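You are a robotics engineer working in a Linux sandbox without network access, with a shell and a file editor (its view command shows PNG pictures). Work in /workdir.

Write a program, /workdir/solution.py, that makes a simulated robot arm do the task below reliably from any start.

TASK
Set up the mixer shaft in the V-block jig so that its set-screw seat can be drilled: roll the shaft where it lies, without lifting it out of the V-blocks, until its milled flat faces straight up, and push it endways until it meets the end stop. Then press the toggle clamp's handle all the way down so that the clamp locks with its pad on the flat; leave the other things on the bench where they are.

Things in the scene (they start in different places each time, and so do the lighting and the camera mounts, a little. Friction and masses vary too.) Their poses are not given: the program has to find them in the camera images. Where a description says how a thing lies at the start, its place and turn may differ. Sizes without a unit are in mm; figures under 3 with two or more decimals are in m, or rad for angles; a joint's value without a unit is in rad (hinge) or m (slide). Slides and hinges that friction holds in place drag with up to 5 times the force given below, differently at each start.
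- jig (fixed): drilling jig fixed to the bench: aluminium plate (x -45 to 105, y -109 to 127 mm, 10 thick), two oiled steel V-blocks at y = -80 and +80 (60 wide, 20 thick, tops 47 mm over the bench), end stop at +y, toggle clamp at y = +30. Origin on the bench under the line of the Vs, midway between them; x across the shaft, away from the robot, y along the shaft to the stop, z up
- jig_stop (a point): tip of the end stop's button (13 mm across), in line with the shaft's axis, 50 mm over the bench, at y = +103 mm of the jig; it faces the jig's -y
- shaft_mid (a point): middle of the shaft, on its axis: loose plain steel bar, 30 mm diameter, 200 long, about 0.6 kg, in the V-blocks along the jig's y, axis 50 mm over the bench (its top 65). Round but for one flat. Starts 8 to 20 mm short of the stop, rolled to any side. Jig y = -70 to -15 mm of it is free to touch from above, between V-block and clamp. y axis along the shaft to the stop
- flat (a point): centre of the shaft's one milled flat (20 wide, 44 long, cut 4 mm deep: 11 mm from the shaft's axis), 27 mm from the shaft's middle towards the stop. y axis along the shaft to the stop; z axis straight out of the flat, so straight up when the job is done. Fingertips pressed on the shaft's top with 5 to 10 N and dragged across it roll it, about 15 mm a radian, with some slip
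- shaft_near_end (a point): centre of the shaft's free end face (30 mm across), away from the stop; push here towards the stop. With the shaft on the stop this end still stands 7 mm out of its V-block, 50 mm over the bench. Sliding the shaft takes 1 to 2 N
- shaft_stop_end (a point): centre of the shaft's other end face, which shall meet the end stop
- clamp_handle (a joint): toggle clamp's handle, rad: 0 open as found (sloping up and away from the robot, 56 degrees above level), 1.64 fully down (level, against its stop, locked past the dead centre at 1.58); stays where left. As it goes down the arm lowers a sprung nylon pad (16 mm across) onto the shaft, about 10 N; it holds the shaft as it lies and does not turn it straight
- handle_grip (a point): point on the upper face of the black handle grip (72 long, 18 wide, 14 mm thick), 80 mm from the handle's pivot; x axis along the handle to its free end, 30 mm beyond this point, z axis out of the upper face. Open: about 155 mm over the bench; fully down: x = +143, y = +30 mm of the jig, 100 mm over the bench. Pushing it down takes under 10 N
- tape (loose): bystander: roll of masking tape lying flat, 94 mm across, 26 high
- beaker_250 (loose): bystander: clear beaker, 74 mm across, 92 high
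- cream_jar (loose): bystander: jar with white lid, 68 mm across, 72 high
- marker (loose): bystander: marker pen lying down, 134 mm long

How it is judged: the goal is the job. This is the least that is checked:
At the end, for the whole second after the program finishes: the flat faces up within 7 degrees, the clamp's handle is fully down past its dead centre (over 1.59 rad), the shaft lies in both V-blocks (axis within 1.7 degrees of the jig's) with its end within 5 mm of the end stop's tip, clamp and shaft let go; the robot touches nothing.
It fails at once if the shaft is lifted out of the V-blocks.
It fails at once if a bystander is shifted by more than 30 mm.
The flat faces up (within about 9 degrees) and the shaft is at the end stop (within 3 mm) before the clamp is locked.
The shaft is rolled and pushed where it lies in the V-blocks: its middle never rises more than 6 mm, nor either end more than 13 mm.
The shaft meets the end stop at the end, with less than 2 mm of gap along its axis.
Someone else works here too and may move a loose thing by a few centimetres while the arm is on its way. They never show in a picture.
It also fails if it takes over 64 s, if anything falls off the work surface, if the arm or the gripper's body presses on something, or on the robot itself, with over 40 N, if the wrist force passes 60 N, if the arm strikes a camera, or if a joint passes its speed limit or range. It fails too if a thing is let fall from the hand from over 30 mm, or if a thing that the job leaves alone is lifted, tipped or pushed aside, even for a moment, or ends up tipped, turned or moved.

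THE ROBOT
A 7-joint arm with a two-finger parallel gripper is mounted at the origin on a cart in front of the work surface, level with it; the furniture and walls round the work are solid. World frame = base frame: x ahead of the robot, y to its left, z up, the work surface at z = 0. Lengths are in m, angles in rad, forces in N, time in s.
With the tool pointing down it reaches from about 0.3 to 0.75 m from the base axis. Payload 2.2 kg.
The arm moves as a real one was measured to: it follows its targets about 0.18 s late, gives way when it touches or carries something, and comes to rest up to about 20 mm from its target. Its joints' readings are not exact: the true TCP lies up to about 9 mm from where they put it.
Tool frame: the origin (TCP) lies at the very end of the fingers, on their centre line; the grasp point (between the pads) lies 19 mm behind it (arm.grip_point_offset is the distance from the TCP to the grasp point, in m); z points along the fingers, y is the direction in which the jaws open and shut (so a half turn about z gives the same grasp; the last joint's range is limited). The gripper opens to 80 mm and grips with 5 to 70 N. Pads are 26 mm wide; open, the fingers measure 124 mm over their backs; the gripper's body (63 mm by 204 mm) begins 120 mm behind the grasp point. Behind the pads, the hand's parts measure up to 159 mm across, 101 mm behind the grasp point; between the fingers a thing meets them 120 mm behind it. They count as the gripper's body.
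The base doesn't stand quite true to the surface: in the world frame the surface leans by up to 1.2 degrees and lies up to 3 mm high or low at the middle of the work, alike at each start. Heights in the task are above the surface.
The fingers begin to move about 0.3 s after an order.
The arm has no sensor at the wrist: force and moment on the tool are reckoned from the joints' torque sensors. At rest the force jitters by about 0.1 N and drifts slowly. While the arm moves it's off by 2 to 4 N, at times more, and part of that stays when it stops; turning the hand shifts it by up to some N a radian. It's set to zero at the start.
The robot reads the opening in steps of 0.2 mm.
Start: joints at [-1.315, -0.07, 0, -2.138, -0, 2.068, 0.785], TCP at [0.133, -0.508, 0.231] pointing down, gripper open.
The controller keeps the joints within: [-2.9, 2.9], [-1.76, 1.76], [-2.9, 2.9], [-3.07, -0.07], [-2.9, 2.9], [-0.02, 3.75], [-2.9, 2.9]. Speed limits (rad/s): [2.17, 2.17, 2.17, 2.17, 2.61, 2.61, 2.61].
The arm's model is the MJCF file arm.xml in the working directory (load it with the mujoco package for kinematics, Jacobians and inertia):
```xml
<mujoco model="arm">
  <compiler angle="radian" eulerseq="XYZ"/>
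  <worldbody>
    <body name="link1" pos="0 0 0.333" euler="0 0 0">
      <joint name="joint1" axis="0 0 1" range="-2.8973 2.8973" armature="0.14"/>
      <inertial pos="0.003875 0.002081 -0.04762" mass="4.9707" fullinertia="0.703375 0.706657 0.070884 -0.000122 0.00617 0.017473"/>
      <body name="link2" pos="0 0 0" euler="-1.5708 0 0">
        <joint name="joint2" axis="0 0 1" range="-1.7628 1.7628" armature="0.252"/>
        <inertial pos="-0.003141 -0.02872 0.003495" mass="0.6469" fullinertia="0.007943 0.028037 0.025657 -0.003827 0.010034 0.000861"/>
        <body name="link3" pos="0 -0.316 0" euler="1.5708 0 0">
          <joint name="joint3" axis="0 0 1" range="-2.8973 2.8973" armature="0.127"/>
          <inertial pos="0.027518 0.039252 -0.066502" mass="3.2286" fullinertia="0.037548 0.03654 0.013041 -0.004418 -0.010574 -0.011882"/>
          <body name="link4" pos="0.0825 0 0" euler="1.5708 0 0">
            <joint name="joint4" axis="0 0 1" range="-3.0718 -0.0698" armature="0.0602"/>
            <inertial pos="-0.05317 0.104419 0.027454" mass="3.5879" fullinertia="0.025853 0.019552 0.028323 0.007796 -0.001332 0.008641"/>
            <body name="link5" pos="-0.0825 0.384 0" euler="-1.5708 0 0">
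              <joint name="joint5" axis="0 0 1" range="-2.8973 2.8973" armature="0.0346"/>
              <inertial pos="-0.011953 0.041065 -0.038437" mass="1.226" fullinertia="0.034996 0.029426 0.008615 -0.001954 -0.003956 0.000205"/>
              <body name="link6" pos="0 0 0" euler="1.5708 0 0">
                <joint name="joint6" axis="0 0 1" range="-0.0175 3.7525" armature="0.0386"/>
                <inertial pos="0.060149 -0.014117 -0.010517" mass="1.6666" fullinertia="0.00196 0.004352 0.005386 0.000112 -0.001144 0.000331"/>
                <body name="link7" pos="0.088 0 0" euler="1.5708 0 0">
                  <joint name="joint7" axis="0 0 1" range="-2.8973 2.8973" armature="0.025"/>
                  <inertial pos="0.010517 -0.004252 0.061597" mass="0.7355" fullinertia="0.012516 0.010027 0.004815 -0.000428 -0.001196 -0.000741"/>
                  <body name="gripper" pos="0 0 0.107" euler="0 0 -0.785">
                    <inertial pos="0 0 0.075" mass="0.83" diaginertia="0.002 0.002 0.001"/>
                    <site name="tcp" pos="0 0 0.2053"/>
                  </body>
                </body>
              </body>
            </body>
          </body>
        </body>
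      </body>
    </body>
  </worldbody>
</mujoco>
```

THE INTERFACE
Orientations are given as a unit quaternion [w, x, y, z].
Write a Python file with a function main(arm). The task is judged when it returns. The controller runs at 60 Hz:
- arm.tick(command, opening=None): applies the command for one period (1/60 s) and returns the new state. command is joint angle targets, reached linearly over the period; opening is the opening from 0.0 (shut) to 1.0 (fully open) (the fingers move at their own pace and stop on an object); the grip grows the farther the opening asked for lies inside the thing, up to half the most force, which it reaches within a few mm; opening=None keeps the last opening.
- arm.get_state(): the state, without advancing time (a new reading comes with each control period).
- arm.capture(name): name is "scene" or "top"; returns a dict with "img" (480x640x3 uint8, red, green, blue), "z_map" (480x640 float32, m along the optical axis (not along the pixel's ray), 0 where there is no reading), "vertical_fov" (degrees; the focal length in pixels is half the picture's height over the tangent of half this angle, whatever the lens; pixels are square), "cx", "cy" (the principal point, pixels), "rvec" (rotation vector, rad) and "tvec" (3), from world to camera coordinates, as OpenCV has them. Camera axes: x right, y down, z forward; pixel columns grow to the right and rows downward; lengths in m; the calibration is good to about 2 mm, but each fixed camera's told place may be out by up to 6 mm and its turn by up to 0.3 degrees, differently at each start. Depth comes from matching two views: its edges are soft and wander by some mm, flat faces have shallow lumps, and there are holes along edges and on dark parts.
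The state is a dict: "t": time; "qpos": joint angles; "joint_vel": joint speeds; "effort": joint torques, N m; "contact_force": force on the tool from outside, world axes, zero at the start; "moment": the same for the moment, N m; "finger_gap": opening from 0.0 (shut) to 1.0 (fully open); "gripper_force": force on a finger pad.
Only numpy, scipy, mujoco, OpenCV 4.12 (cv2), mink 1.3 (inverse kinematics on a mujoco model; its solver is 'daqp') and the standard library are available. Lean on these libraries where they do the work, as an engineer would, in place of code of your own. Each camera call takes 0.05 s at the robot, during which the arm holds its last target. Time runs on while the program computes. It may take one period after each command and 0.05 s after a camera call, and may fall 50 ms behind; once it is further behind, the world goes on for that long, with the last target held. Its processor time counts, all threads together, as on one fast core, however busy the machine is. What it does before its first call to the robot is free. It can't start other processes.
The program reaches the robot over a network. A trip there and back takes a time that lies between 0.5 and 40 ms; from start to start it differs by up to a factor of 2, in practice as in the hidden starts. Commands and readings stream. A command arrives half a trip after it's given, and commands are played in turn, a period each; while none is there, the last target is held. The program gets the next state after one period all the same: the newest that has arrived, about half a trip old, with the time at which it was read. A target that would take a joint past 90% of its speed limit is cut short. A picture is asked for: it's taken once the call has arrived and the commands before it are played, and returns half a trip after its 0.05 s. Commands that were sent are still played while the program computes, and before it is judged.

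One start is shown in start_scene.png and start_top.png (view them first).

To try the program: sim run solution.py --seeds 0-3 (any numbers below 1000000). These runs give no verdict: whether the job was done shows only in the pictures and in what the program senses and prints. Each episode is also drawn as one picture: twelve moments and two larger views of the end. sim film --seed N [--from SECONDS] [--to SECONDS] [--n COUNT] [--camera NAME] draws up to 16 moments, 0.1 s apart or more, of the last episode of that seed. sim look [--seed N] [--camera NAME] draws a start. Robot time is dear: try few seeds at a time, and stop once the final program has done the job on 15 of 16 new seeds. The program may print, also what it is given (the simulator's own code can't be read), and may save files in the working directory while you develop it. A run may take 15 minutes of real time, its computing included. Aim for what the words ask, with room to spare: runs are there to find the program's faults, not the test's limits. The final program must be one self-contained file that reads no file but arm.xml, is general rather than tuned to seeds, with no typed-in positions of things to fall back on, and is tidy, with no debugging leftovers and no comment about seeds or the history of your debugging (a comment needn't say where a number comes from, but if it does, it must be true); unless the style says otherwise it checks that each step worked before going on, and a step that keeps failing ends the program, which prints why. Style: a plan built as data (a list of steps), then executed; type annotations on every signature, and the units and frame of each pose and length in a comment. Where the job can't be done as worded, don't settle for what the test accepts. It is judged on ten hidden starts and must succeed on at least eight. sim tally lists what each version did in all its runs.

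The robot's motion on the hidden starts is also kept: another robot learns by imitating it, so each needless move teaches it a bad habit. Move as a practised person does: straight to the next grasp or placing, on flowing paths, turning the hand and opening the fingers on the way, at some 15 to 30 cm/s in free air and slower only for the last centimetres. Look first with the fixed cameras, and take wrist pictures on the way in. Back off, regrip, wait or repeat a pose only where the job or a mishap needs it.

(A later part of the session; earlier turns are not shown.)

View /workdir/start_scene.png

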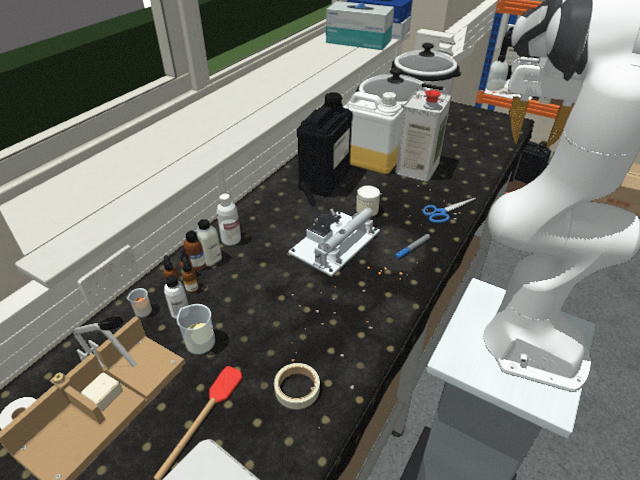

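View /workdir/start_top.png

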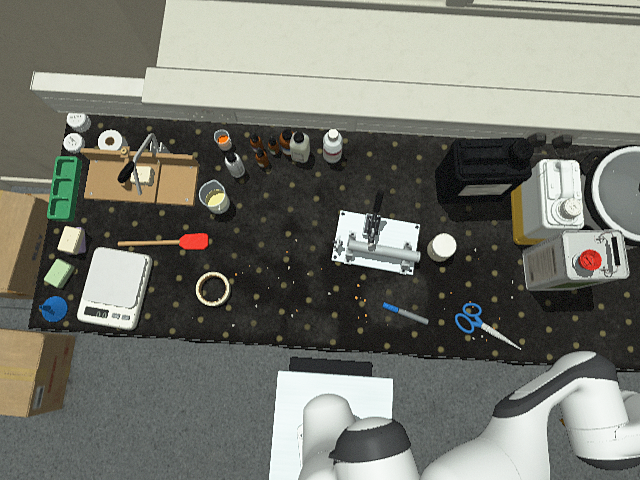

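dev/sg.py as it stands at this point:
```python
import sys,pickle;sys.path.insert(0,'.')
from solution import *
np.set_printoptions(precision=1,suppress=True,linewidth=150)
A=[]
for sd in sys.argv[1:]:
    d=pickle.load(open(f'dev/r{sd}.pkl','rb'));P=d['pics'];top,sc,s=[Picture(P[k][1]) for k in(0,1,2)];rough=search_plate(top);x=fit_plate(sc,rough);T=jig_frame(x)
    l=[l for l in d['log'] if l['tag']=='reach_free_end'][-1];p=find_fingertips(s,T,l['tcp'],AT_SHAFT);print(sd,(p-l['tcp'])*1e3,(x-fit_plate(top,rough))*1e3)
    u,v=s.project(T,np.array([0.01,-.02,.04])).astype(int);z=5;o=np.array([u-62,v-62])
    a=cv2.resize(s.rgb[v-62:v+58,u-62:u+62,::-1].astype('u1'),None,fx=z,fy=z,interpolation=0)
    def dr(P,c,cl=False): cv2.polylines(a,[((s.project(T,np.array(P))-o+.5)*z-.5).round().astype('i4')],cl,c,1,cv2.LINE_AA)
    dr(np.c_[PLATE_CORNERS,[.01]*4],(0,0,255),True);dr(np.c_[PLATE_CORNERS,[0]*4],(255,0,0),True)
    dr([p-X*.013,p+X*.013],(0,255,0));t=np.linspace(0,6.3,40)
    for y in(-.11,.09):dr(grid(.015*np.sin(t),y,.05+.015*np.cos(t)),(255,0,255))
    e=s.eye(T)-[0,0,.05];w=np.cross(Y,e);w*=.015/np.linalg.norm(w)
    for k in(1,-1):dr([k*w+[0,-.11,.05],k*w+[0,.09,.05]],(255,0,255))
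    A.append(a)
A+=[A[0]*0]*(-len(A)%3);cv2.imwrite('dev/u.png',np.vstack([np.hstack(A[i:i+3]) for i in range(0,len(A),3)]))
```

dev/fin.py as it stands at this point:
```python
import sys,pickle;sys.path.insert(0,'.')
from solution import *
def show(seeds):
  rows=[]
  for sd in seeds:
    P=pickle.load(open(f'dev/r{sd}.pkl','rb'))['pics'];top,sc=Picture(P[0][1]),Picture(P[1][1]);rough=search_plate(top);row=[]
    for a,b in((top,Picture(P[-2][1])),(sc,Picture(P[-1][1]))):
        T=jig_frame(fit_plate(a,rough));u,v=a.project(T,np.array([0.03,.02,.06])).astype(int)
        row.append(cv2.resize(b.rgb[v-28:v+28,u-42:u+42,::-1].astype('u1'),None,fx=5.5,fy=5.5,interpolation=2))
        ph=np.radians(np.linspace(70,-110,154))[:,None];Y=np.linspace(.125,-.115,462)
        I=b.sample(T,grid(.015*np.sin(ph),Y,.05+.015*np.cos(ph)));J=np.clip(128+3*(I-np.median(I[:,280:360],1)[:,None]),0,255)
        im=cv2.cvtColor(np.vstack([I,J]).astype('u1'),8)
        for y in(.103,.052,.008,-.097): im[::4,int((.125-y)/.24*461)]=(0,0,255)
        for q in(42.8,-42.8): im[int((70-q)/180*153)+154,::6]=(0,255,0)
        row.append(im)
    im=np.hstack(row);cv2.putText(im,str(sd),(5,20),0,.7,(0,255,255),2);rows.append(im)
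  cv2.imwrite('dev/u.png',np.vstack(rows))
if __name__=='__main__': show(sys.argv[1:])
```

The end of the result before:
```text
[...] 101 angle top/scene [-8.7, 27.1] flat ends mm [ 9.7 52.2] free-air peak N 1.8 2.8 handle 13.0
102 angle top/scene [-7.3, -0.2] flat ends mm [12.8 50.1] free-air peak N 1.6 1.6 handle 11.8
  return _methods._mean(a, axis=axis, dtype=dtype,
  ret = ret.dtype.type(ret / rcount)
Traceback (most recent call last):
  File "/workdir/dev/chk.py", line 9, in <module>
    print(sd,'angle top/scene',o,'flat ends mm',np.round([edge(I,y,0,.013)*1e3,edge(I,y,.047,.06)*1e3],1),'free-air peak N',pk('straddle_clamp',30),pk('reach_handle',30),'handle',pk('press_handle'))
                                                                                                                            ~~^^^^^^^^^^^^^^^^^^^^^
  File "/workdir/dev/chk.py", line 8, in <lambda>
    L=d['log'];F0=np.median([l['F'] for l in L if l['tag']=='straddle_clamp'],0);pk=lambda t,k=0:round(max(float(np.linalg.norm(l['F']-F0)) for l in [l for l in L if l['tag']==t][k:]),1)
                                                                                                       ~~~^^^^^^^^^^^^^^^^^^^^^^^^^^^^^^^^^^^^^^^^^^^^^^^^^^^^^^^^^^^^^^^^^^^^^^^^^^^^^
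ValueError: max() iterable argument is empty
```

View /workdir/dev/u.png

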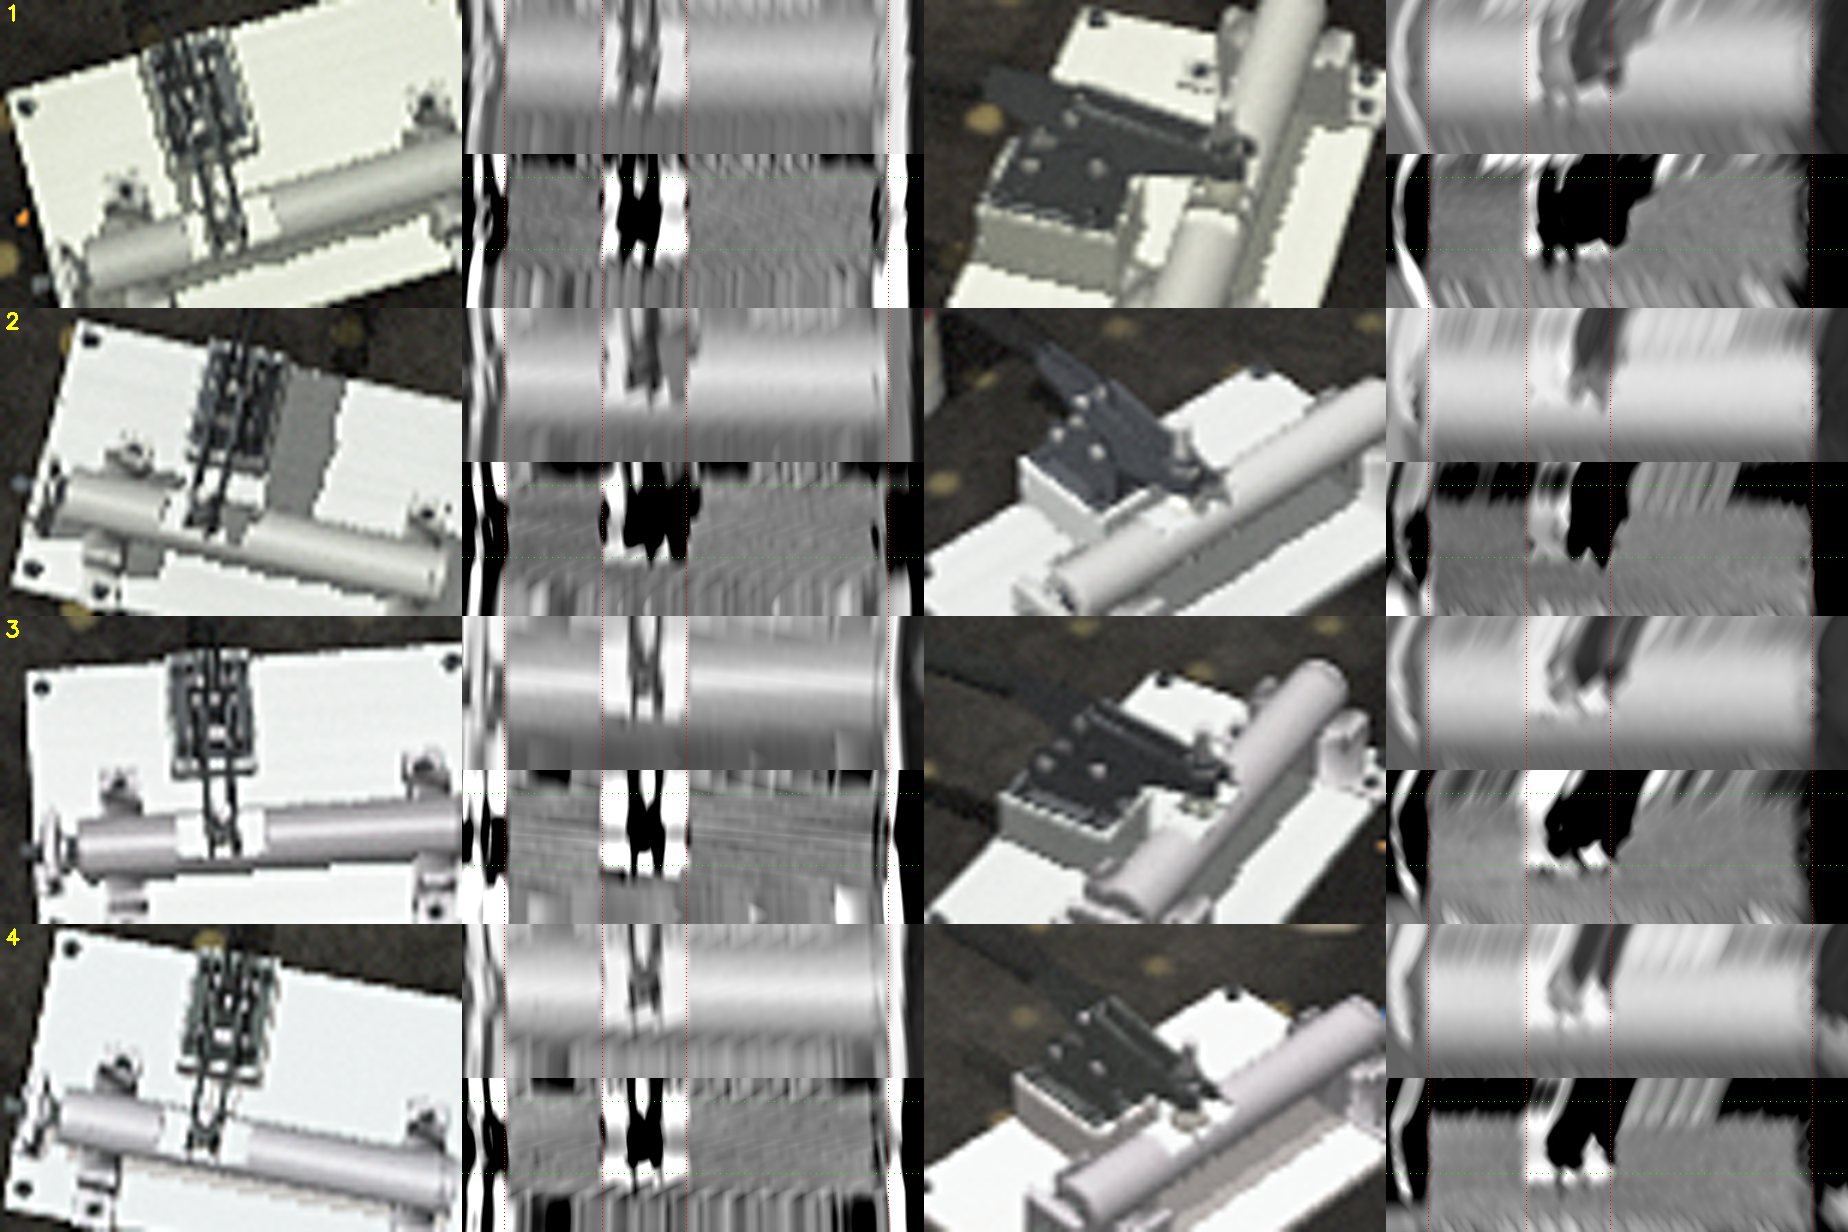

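```bash
cd /workdir; grep -A9 "seed 103:" dev/out.txt; python - <<'E'
import pickle,numpy as np
np.set_printoptions(precision=1,suppress=True,linewidth=150)
for s in(103,102):
  L=pickle.load(open(f'dev/r{s}.pkl','rb'))['log'];print(s)
  for l in [l for l in L if l['tag']=='push_to_stop'][::4]: print(round(l['t'],2),l['tcp']*1e3,l['ref']*1e3,l['F'])
E
python dev/sg.py 103 100 101; cp dev/u.png dev/g.png; python dev/fin.py 100 101 102 103
```

View /workdir/dev/u.png

View /workdir/dev/g.png

```text
seed 103: ran (7.58 s, 0.27 s of it while the program computed)
  peaks (forces smoothed over 0.04 s; joint_speed as a share of its limit): {'wrist_N': 6.92, 'joint_speed': 0.55}
  printed:
    look t=0.4 at [-417.5 -537.5  233.5] F=[0. 0. 0.] dir -1.0 depth -108.6 crest 65.0
    reach_free_end t=3.0 at [  -1.2 -144.6   59.6] F=[-0.8  2.7 -1.3] dir -1.0 depth 5.5 crest 65.0
    correct [ 1.4  2.3 -0.8]
    push_to_stop t=4.2 at [   1.2 -111.9   52. ] F=[-1.5 -4.   0.7] dir -1.0 depth 12.9 crest 65.0
    Gave up at 'push the shaft to the stop': the shaft stuck short of the end stop
    withdraw t=5.0 at [   1.6 -124.1  113.4] F=[-0.9  1.2 -0.4] dir -1.0 depth -48.4 crest 65.0
    key 50849
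103
3.1 [   0.9 -142.8   60.1] [   1.4 -141.2   61.3] [-0.8  2.8 -1.1]
3.17 [   1.5 -142.7   61. ] [   1.4 -141.2   61.2] [-0.4  3.2 -0.6]
3.23 [   1.7 -142.    61.1] [   1.3 -140.5   60. ] [-0.1  2.7  0.1]
3.3 [   1.1 -139.3   59.1] [   0.9 -138.5   57.1] [-0.3  1.7  0.7]
3.37 [   0.6 -135.7   55.9] [   0.6 -135.9   54.5] [-1.7  0.9  0.2]
3.43 [  -0.1 -131.9   53.2] [   0.3 -133.    52.7] [-1.9  1.3 -0.2]
3.5 [   0.5 -129.8   52. ] [   0.2 -129.8   51.5] [-1.8 -0.3  1.2]
3.57 [   1.  -128.5   51.8] [   0.1 -126.6   50.9] [-1.8 -1.2  2.2]
3.63 [   1.1 -127.    52. ] [   0.1 -123.3   50.5] [-0.9 -1.3  2.2]
3.7 [   0.9 -124.4   51.9] [   0.  -120.    50.3] [-0.8 -1.5  2. ]
3.77 [   0.9 -121.2   51.9] [   0.  -116.7   50.1] [-0.6 -1.2  1.3]
3.83 [   1.  -117.7   51.9] [   0.  -113.4   50.1] [-0.4 -0.   1.3]
3.9 [   1.  -114.1   51.9] [   0.  -110.4   50. ] [0.  0.  1.2]
3.97 [   1.3 -111.8   51.9] [   0.  -108.2   50. ] [-0.3 -2.8  1.2]
4.03 [   0.9 -112.3   51.9] [   0.  -106.3   50. ] [-0.2 -2.3  1. ]
4.1 [   1.1 -112.    52. ] [   0.  -104.6   50. ] [-1.  -2.7 -0.1]
4.17 [   1.1 -112.    51.9] [   0.  -103.1   50. ] [-1.2 -3.4  0.9]
4.23 [   1.2 -111.9   52. ] [   0.  -101.5   50. ] [-1.5 -4.   0.7]
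102
3.08 [   2.2 -131.7   57.3] [   1.3 -131.6   59.9] [-0.4 -0.5  0.3]
3.15 [   3.  -131.7   58.6] [   1.3 -131.6   59.9] [ 0.  -0.9 -0.2]
3.22 [   3.5 -131.4   59.4] [   1.2 -130.9   58.8] [ 0.3 -0.7  0.7]
3.28 [   2.5 -129.5   58.1] [   0.8 -129.    56.3] [ 0.6 -0.6  0.5]
3.35 [   1.4 -126.1   55.3] [   0.5 -126.4   54. ] [ 1.  -0.3  0.2]
3.42 [   0.3 -122.4   52.5] [   0.3 -123.4   52.3] [ 0.6 -0.1 -0.3]
3.48 [  -0.4 -118.7   50.4] [   0.2 -120.3   51.3] [ 1.1  0.5 -0.1]
3.55 [   0.1 -116.4   49.7] [   0.1 -117.    50.7] [-0.6 -1.1  2.2]
3.62 [   0.5 -114.9   49.8] [   0.1 -113.8   50.4] [-1.  -2.7  3. ]
3.68 [   0.6 -113.6   49.8] [   0.  -110.8   50.2] [-0.7 -2.5  2.9]
3.75 [   0.8 -112.4   49.8] [   0.  -108.6   50.2] [-1.6 -2.2  2.6]
3.82 [   1.  -111.2   49.8] [   0.  -106.7   50.1] [-1.1 -2.6  2.4]
3.88 [   1.1 -109.8   49.8] [   0.  -105.1   50.1] [-1.  -3.3  2.2]
3.95 [   1.2 -108.2   49.8] [   0.  -103.5   50.1] [-0.8 -2.5  2.1]
4.02 [   1.3 -106.4   49.8] [   0.  -102.    50.1] [-0.8 -2.7  1.9]
4.08 [   1.4 -104.6   49.8] [   0.  -100.5   50. ] [-1.2 -2.5  2. ]
4.15 [   1.4 -102.9   49.8] [  0. -99.  50.] [-1.5 -3.9  2.4]
4.22 [   1.4 -103.3   49.7] [  0.  -97.5  50. ] [-1.6 -4.4  3.4]
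4.28 [   1.5 -102.9   49.7] [  0. -96.  50.] [-1.1 -4.6  4. ]
4.35 [   1.4 -103.    49.7] [  0.  -94.6  50. ] [-1.1 -5.3  4.4]
4.42 [   1.5 -102.9   49.7] [  0.  -93.1  50. ] [-0.9 -6.4  4.7]
103 [ 1.9  1.1 -0.5] [-3.2 -8.7  0.7  1.5  0.   0. ]
100 [-0.5 -2.7  1.7] [ 6.5 -4.1  2.1 -5.6  0.   0. ]
101 [ 5.4  4.3 -1.3] [ 9.2 -3.6 -5.3  0.6  0.   0. ]
```

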